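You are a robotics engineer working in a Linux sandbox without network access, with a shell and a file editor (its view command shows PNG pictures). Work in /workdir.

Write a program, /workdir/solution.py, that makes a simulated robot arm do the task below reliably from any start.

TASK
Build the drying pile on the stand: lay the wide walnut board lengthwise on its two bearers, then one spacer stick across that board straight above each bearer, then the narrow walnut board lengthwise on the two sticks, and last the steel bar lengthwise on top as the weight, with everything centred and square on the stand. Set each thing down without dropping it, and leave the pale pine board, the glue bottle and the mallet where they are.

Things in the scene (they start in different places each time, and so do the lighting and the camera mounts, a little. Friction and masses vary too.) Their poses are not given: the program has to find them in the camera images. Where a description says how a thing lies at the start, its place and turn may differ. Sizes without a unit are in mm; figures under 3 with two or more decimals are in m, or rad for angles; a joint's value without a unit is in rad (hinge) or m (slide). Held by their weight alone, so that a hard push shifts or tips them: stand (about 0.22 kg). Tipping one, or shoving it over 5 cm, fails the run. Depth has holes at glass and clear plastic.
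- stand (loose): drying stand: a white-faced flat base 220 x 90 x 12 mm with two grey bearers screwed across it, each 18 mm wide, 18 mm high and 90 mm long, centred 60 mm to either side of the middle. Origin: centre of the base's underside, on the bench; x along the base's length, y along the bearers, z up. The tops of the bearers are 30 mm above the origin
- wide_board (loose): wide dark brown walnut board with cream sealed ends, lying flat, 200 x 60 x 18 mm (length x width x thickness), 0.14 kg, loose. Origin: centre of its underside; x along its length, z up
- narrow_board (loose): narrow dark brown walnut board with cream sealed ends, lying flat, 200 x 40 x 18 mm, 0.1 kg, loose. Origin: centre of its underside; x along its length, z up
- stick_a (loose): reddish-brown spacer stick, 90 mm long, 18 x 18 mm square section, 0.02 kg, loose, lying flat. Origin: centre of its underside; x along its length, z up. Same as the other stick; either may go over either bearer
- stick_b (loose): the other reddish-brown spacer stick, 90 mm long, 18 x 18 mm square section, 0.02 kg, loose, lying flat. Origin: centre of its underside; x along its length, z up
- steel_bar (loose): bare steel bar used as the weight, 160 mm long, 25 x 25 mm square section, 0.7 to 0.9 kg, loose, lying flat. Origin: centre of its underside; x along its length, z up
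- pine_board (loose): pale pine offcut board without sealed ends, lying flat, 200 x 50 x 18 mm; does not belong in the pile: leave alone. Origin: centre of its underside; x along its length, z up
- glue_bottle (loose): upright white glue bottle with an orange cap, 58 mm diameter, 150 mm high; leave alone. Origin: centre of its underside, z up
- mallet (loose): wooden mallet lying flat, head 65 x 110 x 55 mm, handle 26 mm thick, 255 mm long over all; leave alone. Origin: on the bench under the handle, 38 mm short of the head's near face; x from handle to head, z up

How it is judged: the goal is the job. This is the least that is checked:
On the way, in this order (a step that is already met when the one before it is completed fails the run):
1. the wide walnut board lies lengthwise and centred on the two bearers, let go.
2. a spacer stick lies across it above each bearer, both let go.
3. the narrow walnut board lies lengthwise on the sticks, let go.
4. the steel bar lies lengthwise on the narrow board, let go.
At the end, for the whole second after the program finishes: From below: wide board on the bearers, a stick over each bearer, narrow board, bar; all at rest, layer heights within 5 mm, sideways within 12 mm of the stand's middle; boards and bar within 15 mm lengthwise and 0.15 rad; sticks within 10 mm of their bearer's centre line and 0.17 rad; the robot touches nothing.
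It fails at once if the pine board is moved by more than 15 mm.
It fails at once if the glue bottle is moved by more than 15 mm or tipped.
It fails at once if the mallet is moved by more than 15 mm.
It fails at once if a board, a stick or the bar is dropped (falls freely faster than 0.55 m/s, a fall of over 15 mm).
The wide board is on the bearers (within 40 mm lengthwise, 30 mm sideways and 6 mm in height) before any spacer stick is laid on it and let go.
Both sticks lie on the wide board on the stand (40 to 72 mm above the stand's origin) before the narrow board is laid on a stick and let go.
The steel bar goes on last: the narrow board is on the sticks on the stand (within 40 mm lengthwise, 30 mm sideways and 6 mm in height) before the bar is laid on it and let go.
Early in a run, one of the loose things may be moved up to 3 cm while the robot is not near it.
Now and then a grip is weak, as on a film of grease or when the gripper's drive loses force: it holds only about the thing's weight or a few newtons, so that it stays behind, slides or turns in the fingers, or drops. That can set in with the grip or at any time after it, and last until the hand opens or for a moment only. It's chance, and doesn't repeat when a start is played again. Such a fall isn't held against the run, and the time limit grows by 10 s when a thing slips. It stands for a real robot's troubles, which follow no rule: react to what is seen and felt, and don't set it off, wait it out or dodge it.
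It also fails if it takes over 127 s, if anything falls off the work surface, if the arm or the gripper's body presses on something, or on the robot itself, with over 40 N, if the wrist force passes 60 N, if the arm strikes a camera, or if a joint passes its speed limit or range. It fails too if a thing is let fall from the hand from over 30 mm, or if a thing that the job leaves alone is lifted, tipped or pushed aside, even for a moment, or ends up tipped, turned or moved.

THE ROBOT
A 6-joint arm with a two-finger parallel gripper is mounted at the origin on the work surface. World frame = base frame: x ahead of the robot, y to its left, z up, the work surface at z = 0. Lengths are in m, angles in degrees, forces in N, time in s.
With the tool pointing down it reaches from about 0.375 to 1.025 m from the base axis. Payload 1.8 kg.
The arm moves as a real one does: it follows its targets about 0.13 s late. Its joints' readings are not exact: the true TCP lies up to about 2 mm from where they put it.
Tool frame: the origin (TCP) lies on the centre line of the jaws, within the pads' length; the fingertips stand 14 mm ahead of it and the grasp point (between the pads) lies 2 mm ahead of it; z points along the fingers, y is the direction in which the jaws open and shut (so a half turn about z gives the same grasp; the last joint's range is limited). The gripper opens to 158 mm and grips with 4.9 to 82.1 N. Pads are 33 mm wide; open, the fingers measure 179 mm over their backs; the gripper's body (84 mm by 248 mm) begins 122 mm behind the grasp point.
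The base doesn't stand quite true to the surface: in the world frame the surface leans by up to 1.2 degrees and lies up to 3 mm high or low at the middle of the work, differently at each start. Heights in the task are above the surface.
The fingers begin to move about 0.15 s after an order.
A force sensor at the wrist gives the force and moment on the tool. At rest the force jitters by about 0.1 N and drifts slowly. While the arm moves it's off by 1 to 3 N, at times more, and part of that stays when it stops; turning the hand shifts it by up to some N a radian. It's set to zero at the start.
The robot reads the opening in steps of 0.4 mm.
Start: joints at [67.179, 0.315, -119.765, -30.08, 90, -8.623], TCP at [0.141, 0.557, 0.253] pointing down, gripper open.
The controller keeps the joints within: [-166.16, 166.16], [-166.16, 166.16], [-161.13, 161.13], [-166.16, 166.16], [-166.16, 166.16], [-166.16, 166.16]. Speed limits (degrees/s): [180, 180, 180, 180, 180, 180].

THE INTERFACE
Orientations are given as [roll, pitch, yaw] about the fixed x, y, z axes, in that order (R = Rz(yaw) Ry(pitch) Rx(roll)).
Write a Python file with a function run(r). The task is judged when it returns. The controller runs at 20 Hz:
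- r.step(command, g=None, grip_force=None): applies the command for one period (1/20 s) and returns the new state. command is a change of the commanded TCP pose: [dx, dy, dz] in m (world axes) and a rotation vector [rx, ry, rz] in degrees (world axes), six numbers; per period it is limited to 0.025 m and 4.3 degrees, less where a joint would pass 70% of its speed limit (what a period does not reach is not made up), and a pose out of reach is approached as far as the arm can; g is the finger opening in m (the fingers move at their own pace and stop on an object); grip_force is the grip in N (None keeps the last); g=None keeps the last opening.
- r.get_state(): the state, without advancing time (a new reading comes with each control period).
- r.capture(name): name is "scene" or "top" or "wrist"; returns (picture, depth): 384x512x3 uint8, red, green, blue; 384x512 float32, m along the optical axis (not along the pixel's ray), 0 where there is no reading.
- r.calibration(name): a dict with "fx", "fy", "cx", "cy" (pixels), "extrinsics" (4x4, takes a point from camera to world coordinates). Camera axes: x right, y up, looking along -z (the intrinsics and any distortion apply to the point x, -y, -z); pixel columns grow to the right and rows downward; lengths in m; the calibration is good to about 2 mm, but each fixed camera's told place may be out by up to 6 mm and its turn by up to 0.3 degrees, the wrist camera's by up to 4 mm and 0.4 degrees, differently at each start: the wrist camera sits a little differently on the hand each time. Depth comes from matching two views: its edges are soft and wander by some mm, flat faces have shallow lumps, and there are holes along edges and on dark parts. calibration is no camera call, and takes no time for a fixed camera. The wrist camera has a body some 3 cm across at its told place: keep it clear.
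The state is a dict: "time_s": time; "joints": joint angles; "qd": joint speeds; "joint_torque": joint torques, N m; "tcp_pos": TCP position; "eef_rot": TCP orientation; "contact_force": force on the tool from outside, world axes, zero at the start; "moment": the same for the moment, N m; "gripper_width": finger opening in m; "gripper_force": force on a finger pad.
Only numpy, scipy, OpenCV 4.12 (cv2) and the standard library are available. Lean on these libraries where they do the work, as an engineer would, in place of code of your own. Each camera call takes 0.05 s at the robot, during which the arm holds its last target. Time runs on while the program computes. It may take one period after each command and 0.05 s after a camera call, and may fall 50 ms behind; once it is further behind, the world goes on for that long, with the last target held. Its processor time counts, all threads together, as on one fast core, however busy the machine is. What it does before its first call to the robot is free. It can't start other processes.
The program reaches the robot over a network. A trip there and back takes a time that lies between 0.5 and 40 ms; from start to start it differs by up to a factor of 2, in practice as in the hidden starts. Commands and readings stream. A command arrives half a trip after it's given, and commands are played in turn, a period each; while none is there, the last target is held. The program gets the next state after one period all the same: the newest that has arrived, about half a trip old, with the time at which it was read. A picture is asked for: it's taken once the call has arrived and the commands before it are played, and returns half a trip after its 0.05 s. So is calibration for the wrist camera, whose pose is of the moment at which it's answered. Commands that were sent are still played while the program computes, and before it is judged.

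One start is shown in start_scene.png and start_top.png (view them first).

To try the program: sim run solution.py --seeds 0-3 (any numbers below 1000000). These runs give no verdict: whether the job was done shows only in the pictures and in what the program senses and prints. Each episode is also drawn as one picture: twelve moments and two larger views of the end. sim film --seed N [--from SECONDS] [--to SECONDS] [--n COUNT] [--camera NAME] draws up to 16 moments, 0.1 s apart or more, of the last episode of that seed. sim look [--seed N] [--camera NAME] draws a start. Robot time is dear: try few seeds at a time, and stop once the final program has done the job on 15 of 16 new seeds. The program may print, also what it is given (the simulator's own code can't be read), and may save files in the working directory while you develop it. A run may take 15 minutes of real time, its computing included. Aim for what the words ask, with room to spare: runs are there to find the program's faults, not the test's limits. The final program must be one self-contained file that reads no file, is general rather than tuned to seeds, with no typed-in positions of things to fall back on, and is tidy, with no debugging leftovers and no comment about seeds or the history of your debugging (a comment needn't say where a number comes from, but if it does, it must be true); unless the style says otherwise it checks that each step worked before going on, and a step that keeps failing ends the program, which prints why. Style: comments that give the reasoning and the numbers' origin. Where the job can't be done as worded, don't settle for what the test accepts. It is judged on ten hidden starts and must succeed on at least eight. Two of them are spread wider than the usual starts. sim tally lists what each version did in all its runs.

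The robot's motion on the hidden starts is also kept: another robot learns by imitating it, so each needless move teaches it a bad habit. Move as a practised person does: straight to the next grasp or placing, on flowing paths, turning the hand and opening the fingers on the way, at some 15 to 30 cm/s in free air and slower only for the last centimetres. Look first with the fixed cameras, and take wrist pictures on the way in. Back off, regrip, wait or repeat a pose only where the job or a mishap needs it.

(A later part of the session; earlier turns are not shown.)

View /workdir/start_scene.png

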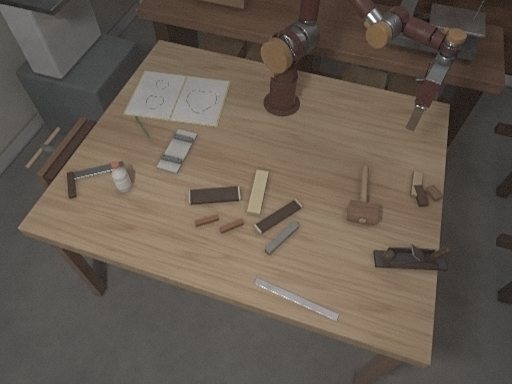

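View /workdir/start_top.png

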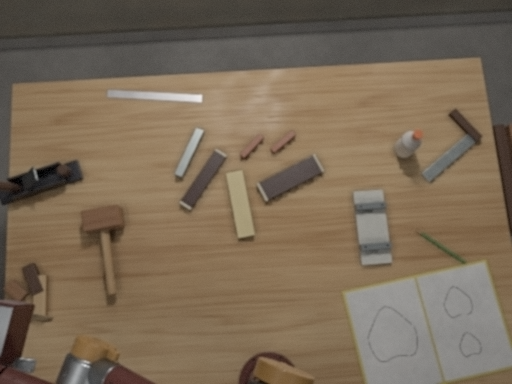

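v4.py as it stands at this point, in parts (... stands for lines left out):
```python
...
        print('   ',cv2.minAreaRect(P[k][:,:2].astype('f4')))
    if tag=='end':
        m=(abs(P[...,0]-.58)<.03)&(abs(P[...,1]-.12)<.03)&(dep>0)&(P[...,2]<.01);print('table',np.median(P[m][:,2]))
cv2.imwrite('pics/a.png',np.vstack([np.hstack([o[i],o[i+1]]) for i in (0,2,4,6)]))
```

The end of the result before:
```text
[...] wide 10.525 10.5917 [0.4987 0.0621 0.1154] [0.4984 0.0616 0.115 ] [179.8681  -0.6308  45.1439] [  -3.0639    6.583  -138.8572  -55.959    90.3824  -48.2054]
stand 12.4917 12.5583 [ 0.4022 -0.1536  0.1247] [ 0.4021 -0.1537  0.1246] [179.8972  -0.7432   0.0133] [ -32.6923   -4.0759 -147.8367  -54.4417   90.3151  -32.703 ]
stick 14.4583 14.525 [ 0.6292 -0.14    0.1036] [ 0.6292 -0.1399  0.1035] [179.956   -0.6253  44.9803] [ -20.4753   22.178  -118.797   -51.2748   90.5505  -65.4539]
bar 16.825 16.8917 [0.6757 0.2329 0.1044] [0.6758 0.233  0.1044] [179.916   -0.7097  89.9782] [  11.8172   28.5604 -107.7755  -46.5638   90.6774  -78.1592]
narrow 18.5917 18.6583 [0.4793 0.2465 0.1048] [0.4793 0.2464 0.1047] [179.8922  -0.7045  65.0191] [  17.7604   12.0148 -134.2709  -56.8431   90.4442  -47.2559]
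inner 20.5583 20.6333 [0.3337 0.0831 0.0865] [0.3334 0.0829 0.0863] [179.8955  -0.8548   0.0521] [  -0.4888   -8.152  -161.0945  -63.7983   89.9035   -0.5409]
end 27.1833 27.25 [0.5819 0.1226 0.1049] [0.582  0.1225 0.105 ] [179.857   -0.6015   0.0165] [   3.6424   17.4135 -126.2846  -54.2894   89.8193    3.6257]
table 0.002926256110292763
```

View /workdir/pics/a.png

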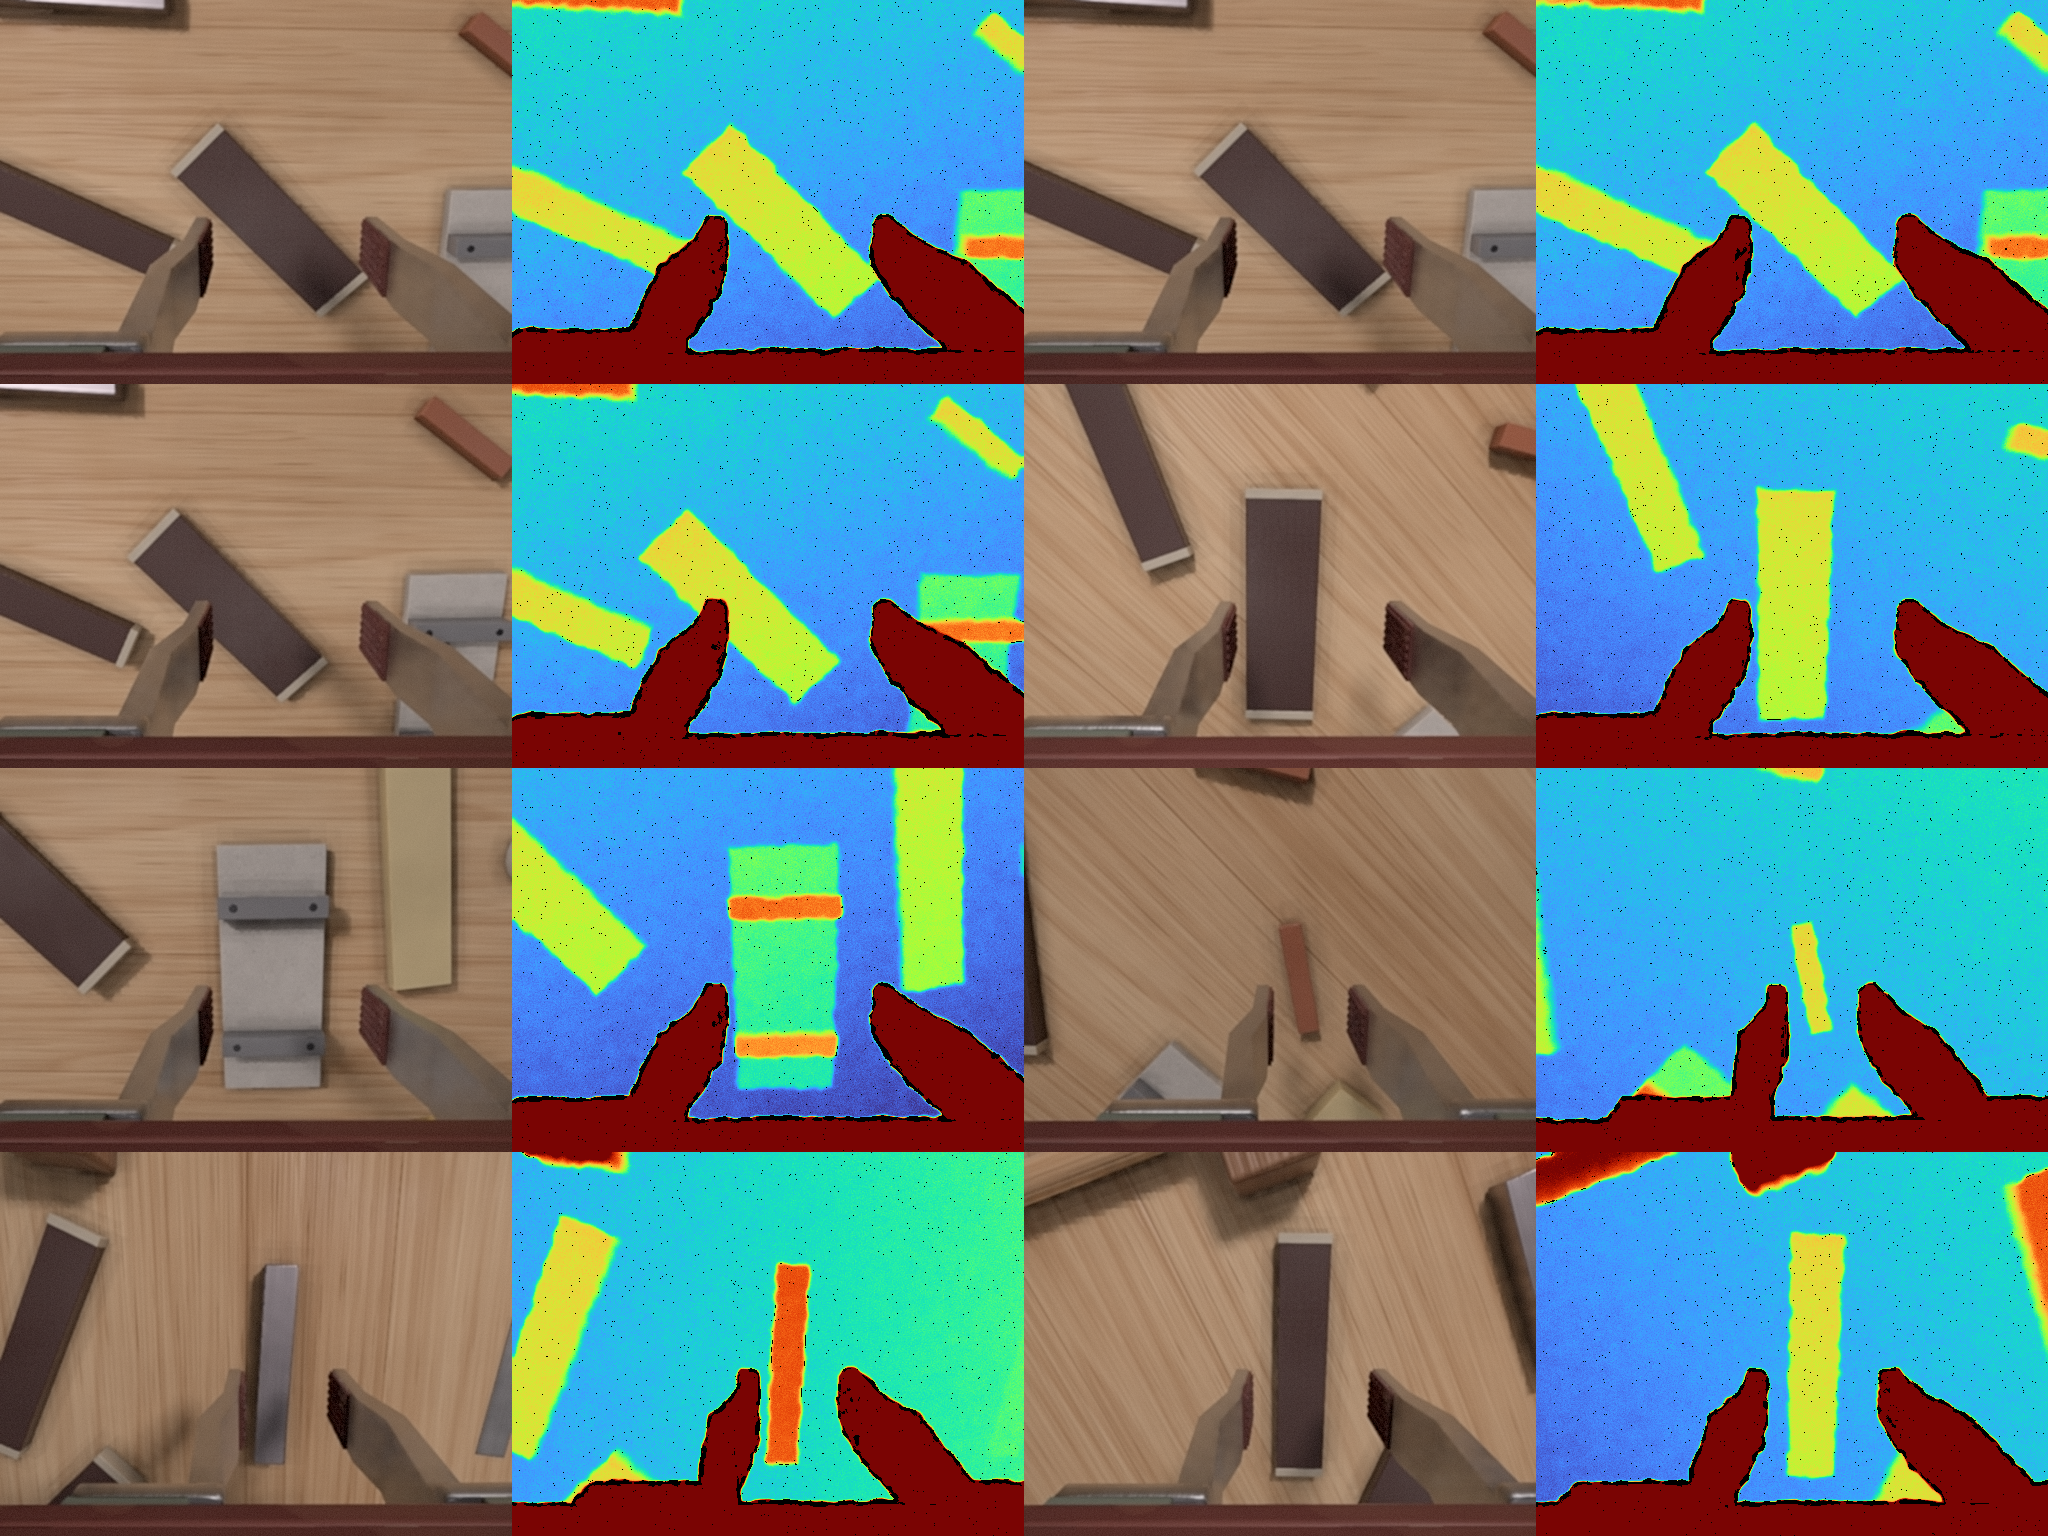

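```bash
cd /workdir; cat > solution.py <<'E'
"""Build the drying pile: wide board, two sticks, narrow board, steel bar.

The fixed cameras say roughly where everything lies. Wrist pictures, taken on the move, then
give each part's pose on the way in, its seat in the fingers before it is set down, and the
state of the pile on the way out. What to do next always follows from where the parts were last
seen, so a slip or a drop is dealt with by the same loop as the ordinary job.

Poses are 4x4 matrices in the bench frame (the base frame, tilted to lie on the surface). A
part's pose is the centre of its top face, x along its length. The hand's pose is the TCP with
z pointing up the fingers, so that a hand above a part has the part's orientation. Paths are
rows of (x, y, z, yaw, pitch, roll). Units are m, rad, s and N.
"""
from collections import deque, namedtuple

import cv2
import numpy as np
from scipy.ndimage import gaussian_filter1d
from scipy.spatial.transform import Rotation

cv2.setNumThreads(1)

# Length, width and height of the things, from the task.
SIZE = {"stand": (0.220, 0.090, 0.012), "wide board": (0.200, 0.060, 0.018),
        "stick": (0.090, 0.018, 0.018), "narrow board": (0.200, 0.040, 0.018),
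        "bar": (0.160, 0.025, 0.025)}
BEARER_X, BEARER_WIDTH, BEARER_TOP = 0.060, 0.018, 0.030
BOTTLE_RADIUS, BOTTLE_TOP = 0.029, 0.150
CAP_RADIUS, CAP_HEIGHT = 0.013, 0.025       # judged from the pictures

# Each layer's rank in the pile and the height of its top face above the bench.
LAYER = {"wide board": (0, 0.048), "stick": (1, 0.066), "narrow board": (2, 0.084),
         "bar": (3, 0.109)}

# Several times what the weights need, yet low enough that a part which meets something early
# slides in the fingers instead of loading the wrist.
GRIP_FORCE = {"wide board": 30.0, "stick": 20.0, "narrow board": 30.0, "bar": 55.0}

# The hand, from the task: fingertips 14 mm below the TCP, pads 33 mm wide, fingers
# (179 - 158) / 2 mm thick, body 84 x 248 mm from 120 mm above the TCP.
TIP, PAD_HALF, FINGER, MAX_OPENING = 0.014, 0.0165, 0.0105, 0.158
BODY_HALF, BODY_UP = (0.042, 0.124), 0.120
TIP_CLEARANCE = 0.0045      # above a part's underside: covers the wrist camera's 4 mm error
MAX_TWIST = np.radians(135)  # yaw relative to the arm; the last joint ends at 166 degrees
MIN_RADIUS = 0.41           # paths bow out to this, clear of the 0.375 m inner reach

PERIOD = 0.05
LAG = 0.145                 # the arm's 0.13 s and a typical network trip
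SPEED, ACCELERATION = 0.27, 0.9
TURN_ARM = 0.20             # m of path that a radian counts for: 77 of the allowed 86 degrees/s
# Contact is about 11 N/mm stiff (measured) and the arm runs on for LAG after it is felt, so
# this speed presses with some 15 N at most.
CREEP = 0.009
LOW_THINGS = 0.030          # nothing lying flat on the bench is higher
CLEARANCE = 0.020           # kept from everything in transit
MAX_MISHAPS = 5             # with any one part

FLIP = np.diag([1.0, -1.0, -1.0, 1.0])


class Mishap(Exception):
    """A step went wrong in a way that another try can mend."""


class Failure(Exception):
    """The job cannot go on."""


# ---------------------------------------------------------------------------- geometry

def pose(x=0.0, y=0.0, z=0.0, yaw=0.0, pitch=0.0, roll=0.0):
    T = np.eye(4)
    T[:3, :3] = Rotation.from_euler("ZYX", [yaw, pitch, roll]).as_matrix()
    T[:3, 3] = x, y, z
    return T


def coordinates(T):
    """The inverse of pose()."""
    return np.r_[T[:3, 3], np.arctan2(T[1, 0], T[0, 0]), -np.arcsin(np.clip(T[2, 0], -1, 1)),
                 np.arctan2(T[2, 1], T[2, 2])]


def wrap(angle, period=2 * np.pi):
    return (angle + period / 2) % period - period / 2


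def ramp(value, zero, one):
    return np.clip((value - zero) / (one - zero), 0, 1)


def into(T, points):
    """The points in the frame T."""
    return (points - T[:3, 3]) @ T[:3, :3]


def distance(A, B):
    return np.hypot(*(A[:2, 3] - B[:2, 3]))


def over(T, size, points, margin):
    """Which points lie over or under the rectangle at T."""
    local = np.abs(into(T, points))
    return (local[:, 0] < size[0] / 2 + margin) & (local[:, 1] < size[1] / 2 + margin)


def face_points(T, size):
    """Points some 15 mm apart that cover a top face."""
    x, y = np.meshgrid(*(np.linspace(-s / 2, s / 2, int(s / 0.015) + 2) for s in size[:2]))
    return np.c_[x.ravel(), y.ravel()] @ T[:3, :2].T + T[:3, 3]


def fit_plane(points, bands):
    """(a, b, c) of z = ax + by + c, fitted to the points within ever narrower bands of it."""
    A, plane = np.c_[points[:, :2], np.ones(len(points))], np.zeros(3)
    for band in bands:
        near = np.abs(A @ plane - points[:, 2]) < band
        if near.sum() < 20:
            break
        plane = np.linalg.lstsq(A[near], points[near, 2], rcond=None)[0]
    return plane


def plane_pose(plane):
    return pose(z=plane[2], pitch=-np.arctan(plane[0]), roll=np.arctan(plane[1]))


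# ---------------------------------------------------------------------------- seeing

class View:
    """A picture with depth, and the camera's pose (x right, y down, z ahead) when it was taken."""

    def __init__(self, picture, depth, lens, camera):
        self.picture, self.depth, self.camera = picture, depth, camera
        self.K = np.array([[lens["fx"], 0, lens["cx"]], [0, lens["fy"], lens["cy"]], [0, 0, 1]])
        rows, columns = depth.shape
        self.x = ((np.arange(columns) - lens["cx"]) / lens["fx"]).astype(np.float32)[None, :]
        self.y = ((np.arange(rows) - lens["cy"]) / lens["fy"]).astype(np.float32)[:, None]
        self.hand = None
        self._colours = None

    def cloud(self, step):
        """Every step-th pixel as a point; holes are NaN."""
        d = self.depth[::step, ::step]
        d = np.where(d > 0, d, np.nan)
        rays = np.dstack([self.x[:, ::step] * d, self.y[::step] * d, d])
        return rays.reshape(-1, 3) @ self.camera[:3, :3].T + self.camera[:3, 3]

    def heights(self, T):
        """Each pixel's height above the xy plane of T; holes are NaN."""
        a, b, c, d = (np.linalg.inv(T) @ self.camera)[2].astype(np.float32)
        return np.where(self.depth > 0, (a * self.x + c + b * self.y) * self.depth + d,
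                        np.float32(np.nan))

    def rectify(self, image, T, cell, shape):
        """The image as it falls on the xy plane of T, on a grid (x, y) centred there."""
        M = np.linalg.solve(self.camera, T)[:3]
        grid = np.array([[0, cell, -cell * (shape[0] - 1) / 2],
                         [cell, 0, -cell * (shape[1] - 1) / 2], [0, 0, 1]])
        return cv2.warpPerspective(image, self.K @ M[:, [0, 1, 3]] @ grid, shape[::-1],
                                   flags=cv2.INTER_LINEAR | cv2.WARP_INVERSE_MAP)

    def colour(self, kind):
        """How well each pixel's colour suits the kind, 0 to 1.

        Log ratios to the bench's own colour cancel the light's strength and tint. Each ramp runs
        from near the bench's value to near the value measured on the thing in sample pictures.
        """
        if self._colours is None:
            logs = np.log(cv2.GaussianBlur(self.picture.astype(np.float32), (0, 0), 0.7) + 1)
            bench = np.abs(self.heights(np.eye(4))[::4, ::4]) < 0.006
            r, g, b = cv2.split(logs - np.median(logs[::4, ::4][bench], axis=0))
            self._colours = (r + g + b) / 3, r - g, (r + g) / 2 - b
        light, red, yellow = self._colours
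        if kind == "stick":
            return ramp(red, 0.03, 0.13) * ramp(light, -0.85, -0.55)
        if kind == "cap":
            return ramp(red, 0.0, 0.2)
        if kind in ("stand", "bar"):
            return ramp(yellow, -0.07, -0.18) * ramp(red, -0.02, -0.07)
        return ramp(light, -0.2, -0.45) * ramp(yellow, 0.05, -0.03)


# A rectangle to look for: an image of the evidence for it, and its place on the thing.
Face = namedtuple("Face", "evidence offset length width")


def box_sums(integral, inset, rows, columns, count):
    """Sums over a rows x columns box at count x count places, from an integral image."""
    def corner(i, j):
        return integral[inset + i:inset + i + count, inset + j:inset + j + count]
    return corner(rows, columns) - corner(0, columns) - corner(rows, 0) + corner(0, 0)


def match_scores(view, faces, T, reach, cell, rim, balanced):
    """Evidence inside the faces less evidence in a rim round them, for shifts of T up to reach.

    Balanced scores compare the two means, which ranks things of different size. Plain sums give
    every pixel the same say, which places a partly hidden face by the edges that do show.
    """
    n, g = int(round(reach / cell)), max(1, int(round(rim / cell)))
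    total = 0.0
    for face in faces:
        a, b = int(round(face.length / cell)), int(round(face.width / cell))
        shape = (a + 2 * (g + n), b + 2 * (g + n))
        integral = cv2.integral(view.rectify(face.evidence, T @ face.offset, cell, shape),
                                sdepth=cv2.CV_32F)
        inner = box_sums(integral, g, a, b, 2 * n + 1)
        ring = box_sums(integral, 0, a + 2 * g, b + 2 * g, 2 * n + 1) - inner
        total = total + inner / (a * b) - ring / (2 * g * (a + b + 2 * g) if balanced else a * b)
    return total


def match(view, faces, guess, reach, turns, cell, rim=0.006, balanced=False):
    """The best (score, pose) near the guess; of equally good ones, the nearest."""
    best = -np.inf, guess
    for turn in turns:
        T = guess @ pose(yaw=turn)
        scores = match_scores(view, faces, T, reach, cell, rim, balanced)
        shifts = (np.arange(len(scores)) - len(scores) // 2) * cell
        scores = scores - np.hypot(shifts[:, None], shifts) - 0.02 * abs(turn)
        i, j = np.unravel_index(scores.argmax(), scores.shape)
        if scores[i, j] > best[0]:
            best = scores[i, j], T @ pose(shifts[i], shifts[j])
    return best


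def spread(limit, step):
    return np.radians(np.arange(-limit, limit + step / 2, step))


def survey(views, kind):
    """Places where the fixed cameras see something like the kind lying flat, likeliest first."""
    length, width, height = SIZE[kind]
    if "board" in kind:
        length -= 0.020         # the cream ends are not walnut-coloured
    faces = [[Face(view.colour(kind), np.eye(4), length, width)] for view in views]
    heights = [np.nan_to_num(view.heights(np.eye(4))) for view in views]

    # A coarse sweep over all that the arm can reach ahead of it.
    peaks, cell = [], 0.006
    for view, face in zip(views, faces):
        for turn in np.radians(np.arange(0, 180, 12)):
            T = pose(0.5, 0, height, turn)
            scores = match_scores(view, face, T, 0.72, cell, 0.012, True)
            for _ in range(4):
                _, score, _, (j, i) = cv2.minMaxLoc(scores)
                cv2.circle(scores, (j, i), 6, -1.0, -1)
                peaks.append((score, T @ pose(*(np.array([i, j]) - len(scores) // 2) * cell)))
    seeds = []
    for _, T in sorted(peaks, key=lambda peak: -peak[0]):
        if 0.3 < np.hypot(*T[:2, 3]) < 1.05 and all(distance(T, S) > 0.03 for S in seeds):
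            seeds.append(T)

    # Both cameras vote. Height tells the bar from flat steel tools; the soft depth shows a
    # narrow thing at about 85% of its height.
    found = []
    for seed in seeds[:6]:
        votes = []
        for view, face, above in zip(views, faces, heights):
            score, T = match(view, face, seed, 0.024, spread(12, 3), 0.003, 0.009, True)
            seen = np.median(view.rectify(above, T, 0.003, (int(length / 0.004),
                                                            int(width / 0.005))))
            votes.append((max(0.0, score - 25 * max(0.0, abs(seen - 0.85 * height) - 0.004)), T))
        (top_score, top_pose), (other_score, other_pose) = votes
        found.append((top_score + other_score,
                      top_pose if top_score > 0.6 * other_score else other_pose))
    return [T for score, T in sorted(found, key=lambda item: -item[0]) if score > 0.35]


def tall_things(view):
    """Points on whatever stands above the low things, from the top camera's first picture."""
    points = np.nan_to_num(view.cloud(1)).reshape(*view.depth.shape, 3)
    height = points[..., 2]
    raised = cv2.morphologyEx((height > LOW_THINGS).astype(np.uint8), cv2.MORPH_OPEN,
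                              np.ones((3, 3)))
    _, blobs = cv2.connectedComponents(raised)
    robot = np.unique(blobs[height > BOTTLE_TOP + 0.06])
    things = (blobs > 0) & ~np.isin(blobs, robot)

    # The bottle's cap is too thin for the depth, so it is found as orange beside tall white,
    # and the bottle is modelled from there.
    white = cv2.blur(view.colour("stand") * (things & (height > 0.07)), (15, 15))
    cap = cv2.blur(view.colour("cap"), (5, 5)) * white
    _, strength, _, (u, v) = cv2.minMaxLoc(cap * (white > 0))
    if strength < 0.02:
        raise Failure("the glue bottle is not in sight, so it cannot be kept clear of")
    window = np.s_[max(v - 7, 0):v + 8, max(u - 7, 0):u + 8]
    weights = view.colour("cap")[window] ** 2
    ray = view.camera[:3, :3] @ [(weights * view.x[:, window[1]]).sum(),
                                 (weights * view.y[window[0]]).sum(), weights.sum()]
    centre = view.camera[:3, 3] + ray * (BOTTLE_TOP - 0.01 - view.camera[2, 3]) / ray[2]
    angles = np.linspace(0, 2 * np.pi, 12, endpoint=False)
    bottle = [np.c_[centre[0] + radius * np.cos(angles), centre[1] + radius * np.sin(angles),
                    np.full(12, top)]
              for radius, top in ((BOTTLE_RADIUS, BOTTLE_TOP - CAP_HEIGHT),
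                                  (CAP_RADIUS, BOTTLE_TOP))]
    rest = points[::3, ::3][things[::3, ::3]]
    return np.vstack(bottle + [rest[np.hypot(*(rest - centre)[:, :2].T) > 0.05]])


def face_evidence(view, T, step):
    """+1 on the plane of T, -1 a step below it, 0 where it is hidden or the depth has holes."""
    height = view.heights(T)
    return np.where(height < 0.006, np.clip(2 + height * (4 / step), -1, 1), np.float32(0))


def model_faces(view, kind, T):
    length, width, height = SIZE[kind]
    faces = [Face(face_evidence(view, T, height), np.eye(4), length, width)]
    if kind == "stand":
        rise = BEARER_TOP - height
        bearers = face_evidence(view, T @ pose(z=rise), rise)
        faces += [Face(bearers, pose(x, 0, rise), BEARER_WIDTH, width)
                  for x in (-BEARER_X, BEARER_X)]
    return faces


def well_seen(view, faces, T):
    """Whether the faces really lie at T, and enough of their edges show to fix that pose."""
    cell, g = 0.002, 5
    side = end = 0.0
    for face in faces:
        shape = (int(round(face.length / cell)) + 2 * g, int(round(face.width / cell)) + 2 * g)
        grid = view.rectify(face.evidence, T @ face.offset, cell, shape)
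        on, off = grid > 0.5, grid < -0.5
        inside = np.s_[g + 1:-g - 1, g + 1:-g - 1]
        sides, ends = (np.s_[g:-g, :g - 1], np.s_[g:-g, 1 - g:]), (np.s_[:g - 1, g:-g],
                                                                   np.s_[1 - g:, g:-g])
        if face is faces[0] and (on[inside].mean() < 0.12
                                 or off[inside].sum() > 0.12 * on[inside].sum()
                                 or sum(on[strip].mean() for strip in sides) > 0.6):
            return False
        # An edge counts where the face shows just inside it and the drop just outside.
        side += (on[g:-g, g + 2] & off[g:-g, g - 3]).sum() + (
            on[g:-g, -g - 3] & off[g:-g, 2 - g]).sum()
        end += (on[g + 2, g:-g] & off[g - 3, g:-g]).sum() + (
            on[-g - 3, g:-g] & off[2 - g, g:-g]).sum()
    return side * cell > 0.05 and end * cell > 0.010


def locate(view, kind, guess, reach, turn):
    """The pose of a thing within reach and turn (degrees) of the guess in a wrist view, or None."""
    faces = model_faces(view, kind, guess)
    T = match(view, faces, guess, reach, spread(turn, 4), 0.003)[1]
    if kind != "stand":
        points = into(T, view.cloud(4))
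        T = T @ plane_pose(fit_plane(points[over(np.eye(4), SIZE[kind], points, -0.004)],
                                     (0.008, 0.004, 0.002)))
        faces = model_faces(view, kind, T)
    T = match(view, faces, T, 0.005, spread(3, 1), 0.001, 0.004)[1]
    T = match(view, faces, T, 0.002, spread(0.4, 0.4), 0.001, 0.004)[1]
    return T if well_seen(view, faces, T) else None


def off_the_hand(view, opening, step):
    """A wrist view's cloud with the hand, and the soft depth round it, made NaN."""
    points = view.cloud(step)
    x, y, z = into(view.hand, points).T
    hand = (z > 0.10) | ((z > -TIP - 0.005) & (np.abs(x) < 0.03)
                         & (np.abs(np.abs(y) - opening / 2 - 0.010) < 0.022))
    grow = 2 * (8 // step) + 1
    hand = cv2.dilate(hand.reshape(view.depth[::step, ::step].shape).astype(np.uint8),
                      np.ones((grow, grow), np.uint8))
    points[hand.ravel() > 0] = np.nan
    return points


def strongest_plane(points):
    """A pose on the plane, not steeper than 45 degrees, that holds most of the points (RANSAC)."""
    a, b, c = points[np.random.default_rng(0).integers(len(points), size=(3, 80))]
    normals = np.cross(b - a, c - a)
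    normals /= np.linalg.norm(normals, axis=1, keepdims=True) + 1e-12
    on = (np.abs(points @ normals.T - (a * normals).sum(1)) < 0.002) & (np.abs(normals[:, 2]) > 0.7)
    flat = points[on[:, on.sum(0).argmax()]]
    if len(flat) < 20:
        return None
    centre = flat.mean(0)
    return pose(*centre) @ plane_pose(fit_plane(flat - centre, (1.0, 0.002)))


def find_fallen(view, kind, opening, others):
    """The pose, level or not, of a part anywhere in a wrist view, or None."""
    points = off_the_hand(view, opening, 2)
    likely = (view.colour(kind)[::2, ::2].ravel() > 0.5) & (points[:, 2] > 0.008)
    for T, size in others:
        likely &= ~(over(T, size, points, 0.005) & (into(T, points)[:, 2] < 0.005))
    mask = likely.reshape(view.depth[::2, ::2].shape).astype(np.uint8)
    _, blobs, stats, _ = cv2.connectedComponentsWithStats(
        cv2.morphologyEx(mask, cv2.MORPH_OPEN, np.ones((3, 3))))
    for blob in 1 + np.argsort(-stats[1:, cv2.CC_STAT_AREA])[:4]:
        T = strongest_plane(points[blobs.ravel() == blob])
        if T is not None:
            T = match(view, model_faces(view, kind, T), T, 0.07, spread(90, 6), 0.003)[1]
            T = locate(view, kind, T, 0.009, 4)
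            if T is not None:
                return T
    return None


def seat_in_hand(view, kind, expected):
    """A held part's pose in the hand's frame, or None.

    The jaws leave it free only to slide and to turn about their axis, so its top face is a line
    in the hand's xz plane that passes between the pads: a Hough vote finds that line.
    """
    x, y, z = into(view.hand, view.cloud(4)).T
    between = (np.abs(y) < SIZE[kind][1] / 2 - 0.003) & (np.abs(x) < 0.15) & (np.abs(z) < 0.10)
    pitches, edges = spread(60, 2), np.arange(-0.018, 0.030, 0.003)
    votes = np.array([np.histogram(x[between] * np.sin(p) + z[between] * np.cos(p), edges)[0]
                      for p in pitches])
    i, j = np.unravel_index(votes.argmax(), votes.shape)
    guess = pose(pitch=pitches[i]) @ pose(expected[0, 3], 0, edges[j] + 0.0015)
    T = locate(view, kind, view.hand @ guess, 0.039, 0)
    if T is None:
        return None
    x, y, z, _, pitch, _ = coordinates(np.linalg.solve(view.hand, T))
    return pose(x, y, z, pitch=pitch)


def mount_error(view, opening):
    """How far off the wrist camera places things in the hand's x and y, going by the fingers."""
    x, y, z = into(view.hand, view.cloud(1)).T
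    finger = np.abs(np.abs(y) - opening / 2) < 0.02
    pads = finger & (np.abs(x) < 0.008) & (z > 0.0) & (z < 0.025)
    fronts = finger & (x > 0.008) & (np.abs(y) > opening / 2 + 0.007) & (z > 0.04) & (z < 0.07)
    groups = x[fronts], y[pads & (y > 0)], y[pads & (y < 0)]
    if min(map(len, groups)) < 20:
        return np.zeros(2)
    front, left, right = map(np.median, groups)
    return np.clip([front - PAD_HALF, (left + right) / 2], -0.005, 0.005)


# ---------------------------------------------------------------------------- planning

def box_corners(T, x, y, z):
    return np.array([[i, j, k] for i in x for j in y for k in z]) @ T[:3, :3].T + T[:3, 3]


def body_box():
    return box_corners(np.eye(4), *((-half, half) for half in BODY_HALF), (BODY_UP, BODY_UP + 0.03))


def hand_boxes(opening):
    """Boxes round the fingertips, the fingers' outward bulge higher up, and the body."""
    def fingers(back, z):
        return box_corners(np.eye(4), (-PAD_HALF, PAD_HALF),
                           (-opening / 2 - back, opening / 2 + back), z)
    return [fingers(FINGER, (-TIP, 0.02)), fingers(0.025, (0.02, BODY_UP)), body_box()]


def safe_heights(path, boxes, obstacles, margin, floor):
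    """The TCP height at which the boxes just pass over the obstacles, for each row of the path."""
    dx, dy = obstacles[:, 0] - path[:, :1], obstacles[:, 1] - path[:, 1:2]
    cos, sin = np.cos(path[:, 3:4]), np.sin(path[:, 3:4])
    x, y = cos * dx + sin * dy, cos * dy - sin * dx
    tilts = Rotation.from_euler("YX", path[:, 4:]).as_matrix()
    safe = np.full(len(path), -np.inf)
    for box in boxes:
        corners = tilts @ box.T
        low, high = corners.min(2) - margin, corners.max(2) + margin
        under = (x > low[:, :1]) & (x < high[:, :1]) & (y > low[:, 1:2]) & (y < high[:, 1:2])
        tops = np.where(under, obstacles[:, 2], floor).max(1, initial=floor)
        safe = np.maximum(safe, tops - corners[:, 2].min(1))
    return safe


def raised(q, height):
    return q + [0, 0, height, 0, 0, 0]


def arch(start, goal, rise, drop, boxes, obstacles):
    """A path straight up by at least rise, over the obstacles in one curve, and down by drop."""
    u = np.linspace(0, 1, 41)
    s = u * u * (3 - 2 * u)
    path = start + s[:, None] * (goal - start)
    outward = path[20, :2] / np.hypot(*path[20, :2])
    inner = min(MIN_RADIUS, np.hypot(*start[:2]) - 0.005, np.hypot(*goal[:2]) - 0.005)
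    while np.hypot(*path[:, :2].T).min() < inner:
        path[:, :2] += 0.01 * np.outer(4 * s * (1 - s), outward)
    safe = safe_heights(path, boxes, obstacles, CLEARANCE, LOW_THINGS) + CLEARANCE

    # The height is a cubic Bezier curve, whose ends are raised until all of it is clear.
    bulge = min(0.05, 0.25 * np.hypot(*(goal - start)[:2]))
    z0, z3 = start[2] + rise, goal[2] + drop
    while True:
        z1 = max(z0, (z0 + z3) / 2 + bulge)
        z2 = max(z3, (z0 + z3) / 2 + bulge)
        path[:, 2] = (1 - u) ** 3 * z0 + 3 * u * (1 - u) * ((1 - u) * z1 + u * z2) + u ** 3 * z3
        worst = (safe - path[:, 2]).argmax()
        if safe[worst] <= path[worst, 2]:
            return np.vstack([start, path, goal])
        z0, z3 = z0 + 0.004 * (1 - u[worst]), z3 + 0.004 * u[worst]


def swerve(start, goal, straight):
    """A path down to the goal that is in line with it for the last stretch."""
    above = raised(goal, straight)
    u = np.linspace(0, 1, 15)
    path = start + (u * u * (3 - 2 * u))[:, None] * (above - start)
    path[:, 2] = start[2] + u * (above[2] - start[2])
    return np.vstack([path, goal])


def timed(path, speed_now, slow_gap, slow_speed):
    """One row per period along the path, its corners rounded, slow over the last slow_gap."""
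    metric = np.array([1, 1, 1, TURN_ARM, TURN_ARM, TURN_ARM])

    def lengths(rows):
        return np.linalg.norm(np.diff(rows, axis=0) * metric, axis=1) + 1e-9

    def resample(rows, at, where):
        return np.column_stack([np.interp(where, at, column) for column in rows.T])

    along = np.r_[0, np.cumsum(lengths(path))]
    path = resample(path, along, np.linspace(0, along[-1], int(along[-1] / 0.001) + 3))
    pad = 30        # mirrored through the ends, so that the smoothing leaves them in place
    path = gaussian_filter1d(np.pad(path, ((pad, pad), (0, 0)), "reflect", reflect_type="odd"),
                             7, axis=0)[pad:-pad]
    ds = lengths(path)
    along = np.r_[0, np.cumsum(ds)]
    tangents = np.diff(path, axis=0) * metric / ds[:, None]
    curvature = np.r_[0, np.linalg.norm(np.diff(tangents, axis=0), axis=1) / ds[1:], 0]

    # Speed falls in step with the gap that is left, so that an early contact is a gentle one.
    limit = np.minimum(SPEED, slow_speed + 4 * np.maximum(0, along[-1] - along - slow_gap)) ** 2
    limit = np.minimum(limit, 1.5 * ACCELERATION / (curvature + 1e-6))
    limit[0] = min(limit[0], speed_now ** 2)
    gain = 2 * ACCELERATION * along
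    limit = np.minimum.accumulate(limit - gain) + gain
    limit = np.minimum.accumulate((limit + gain)[::-1])[::-1] - gain
    speed = np.sqrt(np.maximum(limit, 0))
    times = np.r_[0, np.cumsum(2 * ds / (speed[1:] + speed[:-1]))]
    return resample(path, times, np.arange(PERIOD, times[-1] + PERIOD, PERIOD))


def twist(T):
    """The hand's yaw relative to the direction in which the arm points."""
    return wrap(np.arctan2(T[1, 0], T[0, 0]) - np.arctan2(T[1, 3], T[0, 3]))


def joint_safe(T):
    """coordinates(T), with the yaw counted so that a plain blend never winds the last joint."""
    q = coordinates(T)
    q[3] = np.arctan2(q[1], q[0]) + twist(T)
    return q


def both_ways(T):
    return T, T @ pose(yaw=np.pi)


def turning_cost(q, hands):
    """How much turning it takes to go from q through these poses; dear near the joint's limit."""
    yaws = [q[3]] + [joint_safe(T)[3] for T in hands]
    return np.abs(np.diff(yaws)).sum() + sum(
        0.2 * abs(twist(T)) + 100 * max(0, abs(twist(T)) - MAX_TWIST) for T in hands)


def choose_grasp(kind, T, tall, near):
    """(the part's seat in the hand, the opening) for taking the part at T, or None.

    The middle, held upright, is best. The grasp moves along the part, or leans, only as far as
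    it must for the fingers to miss the near points and the body to miss the tall ones: at bench
    level the body is 12 mm lower than the bottle's cap.
    """
    length, width, height = SIZE[kind]
    furthest = min(length / 2 - 0.02, 0.04 if kind == "bar" else 0.08)   # the bar is heavy
    options = sorted(((shift, lean) for shift in np.arange(-0.08, 0.081, 0.01)
                      for lean in spread(20, 10) if abs(shift) < furthest + 1e-6),
                     key=lambda option: abs(option[0]) + 0.25 * abs(option[1]))
    near = into(T, near)
    near = near[~over(np.eye(4), SIZE[kind], near, 0.004) & (near[:, 2] > 0.006 - height)]
    # The fingers bulge outwards above the pads.
    gaps = np.abs(near[:, 1]) - width / 2 - FINGER - 0.015 * ramp(near[:, 2], 0.015, 0.05)
    for wanted, margin in ((0.014, 0.018), (0.009, 0.012), (0.005, 0.005)):
        for shift, lean in options:
            lift = TIP_CLEARANCE + TIP * np.cos(lean) + PAD_HALF * abs(np.sin(lean)) - height
            hand = pose(shift, 0, lift, pitch=lean)
            room = gaps[np.abs(near[:, 0] - shift) < PAD_HALF + 0.005 + 0.03 * abs(lean)]
            room = np.sort(np.r_[room, np.ones(3)])[2]      # two stray points do not count
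            if room < wanted:
                continue
            q = coordinates(T @ hand)
            if safe_heights(q[None], [body_box()], tall, margin, 0.0)[0] + 0.005 < q[2]:
                return np.linalg.inv(hand), width + min(room, 0.030)
    return None


# ---------------------------------------------------------------------------- moving

class Arm:
    """Plays paths, one row a period, and takes wrist pictures between them."""

    def __init__(self, r):
        self.r = r
        self.state = r.get_state()
        self.lens = r.calibration("wrist")
        self.mount = np.linalg.solve(self.read(self.state), self.lens["extrinsics"] @ FLIP)
        self.bench = np.eye(4)
        self.target = self.read(self.state)
        self.sent = deque([(self.state["time_s"], self.target)], maxlen=12)
        self.velocity = np.zeros(6)
        self.plan = deque()
        self.opening, self.grip = self.state["gripper_width"], None

    @staticmethod
    def read(state):
        return pose(*state["tcp_pos"], *np.radians(state["eef_rot"])[::-1]) @ FLIP

    @property
    def q(self):
        """Where the hand is told to be."""
        return joint_safe(np.linalg.solve(self.bench, self.target))

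    @property
    def hand(self):
        """Where the hand is."""
        return np.linalg.solve(self.bench, self.read(self.state))

    @property
    def width(self):
        return self.state["gripper_width"]

    @property
    def force(self):
        return np.asarray(self.state["contact_force"])

    @staticmethod
    def change(A, B):
        """Shift and rotation vector, in world axes, from A to B."""
        return np.r_[B[:3, 3] - A[:3, 3],
                     Rotation.from_matrix(B[:3, :3] @ A[:3, :3].T).as_rotvec()]

    def trim(self):
        """A share of the gap between the reading and the target of LAG ago.

        Commands are only changes, so an offset would otherwise stay for good. Fast axes get
        little trim, because there the gap mostly shows the error in LAG.
        """
        then = self.state["time_s"] - LAG
        for (t0, A), (t1, B) in zip(self.sent, list(self.sent)[1:]):
            if t0 <= then < t1:
                moved = self.change(A, B)
                gap = self.change(self.read(self.state), A) + moved * (then - t0) / (t1 - t0)
                pace = moved / (t1 - t0) / np.repeat([0.05, 0.15], 3)
                return 0.12 * gap / (1 + pace ** 2)
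        return np.zeros(6)

    def step(self, q=None):
        before = self.q
        target = self.target if q is None else self.bench @ pose(*q)
        command = self.change(self.target, target) + self.trim()
        self.state = self.r.step(np.r_[command[:3], np.degrees(command[3:])], self.opening,
                                 self.grip)
        self.target = target
        self.velocity = (self.q - before) / PERIOD
        self.sent.append((self.state["time_s"], target))

    def start(self, path, slow_gap=0.0, slow_speed=0.03):
        self.plan = deque(timed(path, np.linalg.norm(self.velocity[:3]), slow_gap, slow_speed))

    def play(self, until=None, watch=None):
        """Follow the plan to its end, or until a condition holds: then True."""
        while self.plan:
            self.step(self.plan.popleft())
            if watch:
                watch()
            if until and until():
                return True
        return False

    def brake(self):
        self.plan.clear()
        velocity = self.velocity
        count = int(np.linalg.norm(velocity[:3]) / (1.5 * ACCELERATION * PERIOD)) + 1
        for share in np.linspace(1, 0, count + 1)[1:]:
            self.step(self.q + share * velocity * PERIOD)

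    def halt(self, back_off=0.0):
        """On contact: take back the part of the motion that the arm has yet to make."""
        self.plan.clear()
        q = self.q
        q[:3] = self.hand[:3, 3]
        self.step(raised(q, back_off))
        self.velocity = np.zeros(6)

    def fixed_view(self, name):
        lens = self.r.calibration(name)
        return View(*self.r.capture(name), lens, lens["extrinsics"] @ FLIP)

    def wrist_view(self):
        """The picture is of the start of the call's 0.05 s, so the pose is interpolated to that."""
        before = self.r.get_state()
        picture, depth = self.r.capture("wrist")
        self.state = after = self.r.get_state()
        self.sent.append((after["time_s"], self.target))
        share = 1 - PERIOD / max(after["time_s"] - before["time_s"], PERIOD)
        hand = self.read(before)
        moved = share * self.change(hand, self.read(after))
        hand[:3, :3] = Rotation.from_rotvec(moved[3:]).as_matrix() @ hand[:3, :3]
        hand[:3, 3] += moved[:3]
        hand = np.linalg.solve(self.bench, hand)
        view = View(picture, depth, self.lens, hand @ self.mount)
        view.hand = hand
        return view


# ---------------------------------------------------------------------------- the job

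class Part:
    def __init__(self, kind, T):
        self.kind, self.size = kind, SIZE[kind]
        self.rank, self.top = LAYER[kind]
        self.pose = self.home = T
        self.bearer = 0         # for a stick: -1 or 1, the end of the stand that it belongs at
        self.laid = False
        self.mishaps = 0


class Job:
    def __init__(self, r):
        self.arm = Arm(r)
        self.level = 0.0        # the bench's height in the last wrist picture
        self.unchecked = None   # the part just let go
        self.first_look()

    # ---- looking

    def fixed_views(self):
        """Both fixed views, each levelled on the bench as it sees it, and those two planes."""
        views = [self.arm.fixed_view(name) for name in ("top", "scene")]
        planes = [fit_plane(np.nan_to_num(view.cloud(4), nan=1.0), (0.035, 0.012, 0.008, 0.008))
                  for view in views]
        for view, plane in zip(views, planes):
            view.camera = np.linalg.solve(plane_pose(plane), view.camera)
        return views, planes

    def first_look(self):
        arm = self.arm
        views, planes = self.fixed_views()
        wrist = arm.wrist_view()
        arm.mount = pose(*-mount_error(wrist, arm.width)) @ arm.mount

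        # The three cameras' errors in tilt are independent, so their mean is taken; the height
        # comes from the wrist camera, which is much the nearest.
        own = fit_plane(np.nan_to_num(wrist.cloud(4), nan=1.0), (0.03, 0.008, 0.004, 0.003))
        slope = np.mean(planes + [own], axis=0)[:2]
        arm.bench = plane_pose([*slope, own[2] + (own[:2] - slope) @ wrist.hand[:2, 3]])

        self.tall = tall_things(views[0])
        self.clutter, taken = [], []
        for kind in SIZE:
            count = 2 if kind == "stick" else 1
            for T in survey(views, kind):
                if any(over(S, SIZE[other], T[None, :3, 3], 0.008)[0] for other, S in taken):
                    continue
                if count:
                    taken.append((kind, T))
                    count -= 1
                else:
                    self.clutter.append((kind, T))
            if count:
                raise Failure(f"the fixed cameras do not show the {kind}")
        self.stand = taken[0][1]
        self.parts = [Part(kind, T) for kind, T in taken[1:]]
        sticks = sorted((part for part in self.parts if part.kind == "stick"),
                        key=lambda part: into(self.stand, part.pose[:3, 3])[0])
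        sticks[0].bearer, sticks[1].bearer = -1, 1

    def look(self, near):
        """A wrist view whose heights count from the bench round the pose near."""
        view = self.arm.wrist_view()
        points = view.cloud(8)
        heights = points[np.hypot(*(points[:, :2] - near[:2, 3]).T) < 0.15, 2]
        heights = heights[np.abs(heights - self.level) < 0.015]
        if len(heights) > 50:
            # The bench is the lowest of the surfaces; the stand's base may fill more of the view.
            self.level = np.median(heights[heights < np.percentile(heights, 15) + 0.005])
        view.camera, view.hand = (pose(z=-self.level) @ T for T in (view.camera, view.hand))
        return view

    def see_stand(self, view):
        """Bring the stand's pose up to date; what is laid on it goes along."""
        T = locate(view, "stand", self.stand, 0.045, 12)
        if T is not None:
            for part in self.parts:
                if part.laid:
                    part.pose = T @ np.linalg.solve(self.stand, part.pose)
            self.stand = T
        return T is not None

    def see_part(self, view, part):
        """Bring a part's pose up to date, if the view shows it."""
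        T = locate(view, part.kind, part.pose, 0.045, 20)
        others = [other for other in self.parts if other is not part]
        if T is None or any(np.linalg.norm((T - o.pose)[:3, 3]) < 0.012 for o in others):
            known = [(self.stand @ pose(z=BEARER_TOP - self.stand[2, 3]), SIZE["stand"])]
            T = find_fallen(view, part.kind, self.arm.width,
                            known + [(other.pose, other.size) for other in others])
        if T is None:
            return False
        x, y, z, yaw, pitch, _ = coordinates(T)
        level = abs(pitch) < 0.04 and T[2, 2] > np.cos(0.15)    # a narrow face's roll is noisy
        part.pose = pose(x, y, z, yaw) if level else T
        return True

    def check_pile(self, view):
        """Measure the stand and all that is meant to lie on it in one picture."""
        self.see_stand(view)
        for part in self.parts:
            if part.laid:
                T = locate(view, part.kind, part.pose, 0.024, 12)
                if T is not None:
                    part.pose = T
                    part.laid = self.in_place(part, slack=1.6)

    # ---- deciding

    def slot(self, part):
        return self.stand @ pose(part.bearer * BEARER_X, 0, part.top - SIZE["stand"][2],
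                                 np.pi / 2 * abs(part.bearer))

    def in_place(self, part, slack=1.0):
        """Within about half of what the task allows; slack keeps noise from undoing a layer."""
        x, y, z, yaw, pitch, _ = coordinates(np.linalg.solve(self.slot(part), part.pose))
        errors = np.abs([x, y, z, wrap(yaw, np.pi), pitch])
        return bool((errors < slack * np.array([0.006, 0.005, 0.003, 0.06, 0.04])).all())

    def next_move(self):
        """(part, whether it goes on the pile), or None when the pile stands."""
        waiting = [part for part in self.parts if not part.laid]
        if not waiting:
            return None
        part = min(waiting, key=lambda p: (p.rank, -p.mishaps, distance(p.pose, self.stand)))
        # Whatever lies on the pile above a layer that needs mending has to come off first.
        above = [p for p in self.parts if p.rank > part.rank and p.pose[2, 3] > BEARER_TOP + 0.005
                 and over(self.stand, SIZE["stand"], p.pose[None, :3, 3], 0.0)[0]]
        return (max(above, key=lambda p: p.pose[2, 3]), False) if above else (part, True)

    def obstacles(self, held=None):
        return np.vstack([self.tall] + [face_points(part.pose, part.size) for part in self.parts
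                                        if part is not held and part.pose[2, 3] > LOW_THINGS])

    def goal(self, T):
        """The path coordinates of a hand pose whose height counts from the bench."""
        return raised(joint_safe(T), self.level)

    def near_goal(self, goal, height):
        """A test for the hand having come in over the goal, down to this height above it."""
        def test():
            q = self.arm.q
            return q[2] < goal[2] + height and np.hypot(*(q - goal)[:2]) < 0.02
        return test

    def note(self, part, trouble):
        print(f"{self.arm.state['time_s']:.1f} s, {part.kind}: {trouble}")
        part.mishaps += 1
        if part.mishaps > MAX_MISHAPS:
            raise Failure(f"the {part.kind} keeps going wrong; last: {trouble}")

    # ---- acting

    def leave(self):
        """Follow the plan up and away from the part just let go, and check it from there."""
        arm, part = self.arm, self.unchecked
        self.unchecked = None
        start = arm.q
        arm.play(until=lambda: arm.q[2] > start[2] + 0.085
                 or np.hypot(*(arm.q - start)[:2]) > 0.025)
        view = self.look(part.pose)
        meant, part.laid = part.laid, False
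        self.check_pile(view)
        if not self.see_part(view, part):
            self.note(part, "not where it was let go")
            arm.brake()
            self.recover(part)
        elif meant:
            part.laid = self.in_place(part)
            if not part.laid:
                self.note(part, "lies off its place")

    def pick(self, part, destination):
        """Take the part; gives its seat in the hand, or None if the pile needs work first."""
        arm, width = self.arm, part.size[1]

        def plan_grasp(T, near):
            tall = np.vstack([self.tall, near[near[:, 2] > 0.10]])
            grasp = choose_grasp(part.kind, T, tall, near)
            if grasp is None:
                raise Failure(f"there is no room for the hand round the {part.kind}")
            return grasp

        T = min(((A, B) for A in both_ways(part.pose) for B in both_ways(destination)),
                key=lambda pair: turning_cost(arm.q, pair))[0]
        seat, _ = plan_grasp(T, np.zeros((0, 3)))
        goal = self.goal(T @ np.linalg.inv(seat))
        # Open this far, the fingers do not hide the places where they will land.
        opening = width + 0.040
        arm.start(arch(arm.q, goal, 0.055 if self.unchecked else 0.0, 0.070,
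                       hand_boxes(max(opening, arm.opening)), self.obstacles()))
        if self.unchecked:
            intended = self.next_move()
            self.leave()
            if self.next_move() != intended or not arm.plan:
                arm.brake()
                return None
        arm.opening = opening
        arm.play(until=self.near_goal(goal, 0.080))

        view = self.look(part.pose)
        if not self.see_part(view, part):
            raise Mishap("not where it was expected")
        if part.pose[2, 3] < LOW_THINGS and not part.mishaps:
            part.home = part.pose
        T = max(both_ways(part.pose), key=lambda S: S[:3, 0] @ T[:3, 0])
        near = off_the_hand(view, arm.width, 3)
        near = near[(near[:, 2] > 0.006) & (np.hypot(*(near[:, :2] - T[:2, 3]).T) < 0.2)]
        seat, arm.opening = plan_grasp(T, near)
        goal = self.goal(T @ np.linalg.inv(seat))
        arm.start(swerve(arm.q, goal, part.size[2] + 0.018), slow_speed=0.035)

        # Starting and stopping alone show as up to 5 N (measured), hence the threshold.
        rest = arm.force[2]
        if arm.play(until=lambda: arm.force[2] - rest > 8):
            arm.halt(back_off=0.002)
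            if arm.hand[2, 3] > goal[2] + 0.006:
                raise Mishap("a finger met something on the way down")

        arm.opening, arm.grip = 0.0, GRIP_FORCE[part.kind]
        for _ in range(30):
            last = arm.width
            arm.step()
            if abs(arm.width - last) < 0.0005 and arm.width < width + 0.004:
                break
        if abs(arm.width - width) > 0.004:
            raise Mishap(f"the fingers closed to {1000 * arm.width:.0f} mm")
        part.laid = False
        return seat

    def place(self, part, seat, destination):
        """Carry the part to destination(), lower it until it bears, and let go."""
        arm, (length, width, height) = self.arm, part.size
        origin = part.pose

        def held():
            if arm.width < width - 0.005:
                raise Mishap("slipped out of the fingers")
            if arm.hand[2, 3] + seat[2, 3] > origin[2, 3] + self.level + 0.025 \
                    or distance(part.pose, origin) > 0:
                x, y, _, yaw, _, _ = coordinates(arm.hand @ seat)
                part.pose = pose(x, y, height, yaw)     # where it would land if it fell now

        def hand_goal():
            hands = [T @ np.linalg.inv(seat) for T in both_ways(destination())]
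            return self.goal(min(hands, key=lambda T: turning_cost(arm.q, [T])))

        def carry(rise):
            load = box_corners(seat, (-length / 2, length / 2), (-width / 2, width / 2),
                               (-height, 0))
            goal = hand_goal()
            arm.start(arch(arm.q, goal, rise, 0.035, hand_boxes(width) + [load],
                           self.obstacles(part)))
            return goal

        goal = carry(0.030)
        stand_seen = part.rank > 0
        # The wide board hides the stand from straight above, so that is looked at from the side.
        for gap in (0.11, 0.06):
            if not stand_seen:
                arm.play(until=lambda: np.hypot(*(arm.q - goal)[:2]) < gap
                         and arm.hand[2, 3] > 0.06, watch=held)
                stand_seen = self.see_stand(self.look(self.stand))
        arm.play(until=self.near_goal(goal, 0.048), watch=held)

        view = self.look(destination())
        if part.rank > 0 or not stand_seen:
            self.see_stand(view)
        measured = seat_in_hand(view, part.kind, seat)
        if measured is not None:
            seat = measured
        goal = hand_goal()

        # The last 2.5 mm before the expected contact are crept, and up to 7 mm beyond it.
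        arm.start(np.vstack([swerve(arm.q, goal, 0.018), raised(goal, -0.007)]), 0.0095, CREEP)
        forces = deque([arm.force[2]] * 3, maxlen=8)

        def bears():
            slow = arm.q[2] < goal[2] + 0.008
            touched = arm.force[2] - np.median(forces) > (2.5 if slow else 8)
            forces.append(arm.force[2])
            return touched

        if arm.play(until=bears, watch=held):
            arm.halt(back_off=-0.0003)
        part.pose = pose(z=-self.level) @ arm.hand @ seat
        self.let_go(width + 0.016)

    def let_go(self, opening):
        arm = self.arm
        arm.opening = min(opening, MAX_OPENING)
        for _ in range(20):
            arm.step()
            if arm.width > arm.opening - 0.012:
                return
        raise Failure("the fingers do not open")

    def recover(self, part):
        """Find a part again: from above where it should be, and failing that in the fixed views."""
        arm = self.arm
        for height in (0.09, 0.20):
            goal = arm.q
            goal[2] = max(goal[2], part.pose[2, 3] + height)
            goal[4:] = 0
            if height > 0.1 or distance(arm.hand, part.pose) > 0.04:
                goal[:2] = part.pose[:2, 3]
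            arm.start(arch(arm.q, goal, 0.0, 0.0, hand_boxes(part.size[1] + 0.040),
                           self.obstacles()), slow_speed=0.1)
            arm.play(until=lambda: arm.q[2] > part.pose[2, 3] + 0.04)
            arm.opening = part.size[1] + 0.040
            arm.play()
            arm.step()
            view = self.look(part.pose)
            self.check_pile(view)
            if self.see_part(view, part):
                return
        self.clutter.append((part.kind, part.pose))
        known = [T for kind, T in self.clutter if kind == part.kind]
        known += [self.stand] + [other.pose for other in self.parts if other is not part]
        for T in survey(self.fixed_views()[0], part.kind):
            if all(distance(T, S) > 0.03 for S in known):
                part.pose = T
                return
        raise Failure(f"the {part.kind} is nowhere to be seen")

    def build(self):
        arm = self.arm
        while True:
            move = self.next_move()
            if move is None:
                if self.unchecked is None:
                    return
                arm.start(np.array([arm.q, raised(arm.q, 0.08)]))
                self.leave()
                continue
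            part, onto_pile = move

            def destination():
                return self.slot(part) if onto_pile else part.home

            try:
                seat = self.pick(part, destination())
                if seat is not None:
                    self.place(part, seat, destination)
                    part.laid, self.unchecked = onto_pile, part
            except Mishap as trouble:
                if arm.opening == 0:
                    arm.opening = min(max(arm.width, part.size[1]) + 0.012, MAX_OPENING)
                arm.brake()
                part.laid = False
                self.note(part, trouble)
                self.recover(part)


def run(r):
    try:
        Job(r).build()
        print("The pile is built and checked.")
    except Failure as reason:
        print(f"Stopped: {reason}.")
E
cat > t1.py <<'E'
import pickle,sys,time,glob,numpy as np,cv2,solution as S
np.set_printoptions(precision=3,suppress=True,linewidth=170)
class R:
    def __init__(s,d): s.d=d
    def get_state(s): return s.d['st2']
    def calibration(s,n): return s.d[n+'_cal']
    def capture(s,n): return s.d[n][0]
src=open('solution.py').read().replace("    return [T for score, T in sorted(found","    LOG.append((kind,sorted([(round(float(s),2),*T[:2,3].round(2).tolist()) for s,T in found])[::-1][:4]))\n    return [T for score, T in sorted(found")
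S.LOG=[];exec(src,S.__dict__)
ims=[]
fs=sorted(glob.glob('data/cap*.pkl'))
for f in fs:
    d=pickle.load(open(f,'rb'));t=time.process_time();S.LOG.clear()
    j=S.Job(R(d));print(f,round(time.process_time()-t,2),'mount',j.arm.mount[:3,3]*1e3,len(j.tall))
    for k,l in S.LOG: print('   ',k,l)
    v=j.fixed_views()[0][0];im=cv2.resize(v.picture[...,::-1],None,fx=1.5,fy=1.5)
    def px(P):
        Q=S.into(v.camera,P)@v.K.T;return (Q[:,:2]/Q[:,2:]*1.5+.25).round().astype(int)
    for T,s in [(j.stand,S.SIZE['stand'])]+[(p.pose,p.size) for p in j.parts]:
        cv2.polylines(im,[px(S.box_corners(T,(-s[0]/2,s[0]/2),(-s[1]/2,s[1]/2),(0,))[[0,1,3,2]])],True,(0,255,0))
    for p in px(j.tall): cv2.circle(im,tuple(map(int,p)),0,(255,0,0))
    ims.append(im[120:470])
    for p in j.parts:
        g=S.choose_grasp(p.kind,p.pose,j.tall,np.zeros((0,3)))
        if g is None or abs(g[0][0,3])>.001: print('    grasp',p.kind,g and S.coordinates(g[0]))
cv2.imwrite('pics/a.png',np.vstack([np.hstack(ims[i:i+2]) for i in range(0,8,2)]))
E
OMP_NUM_THREADS=1 python3 t1.py
```

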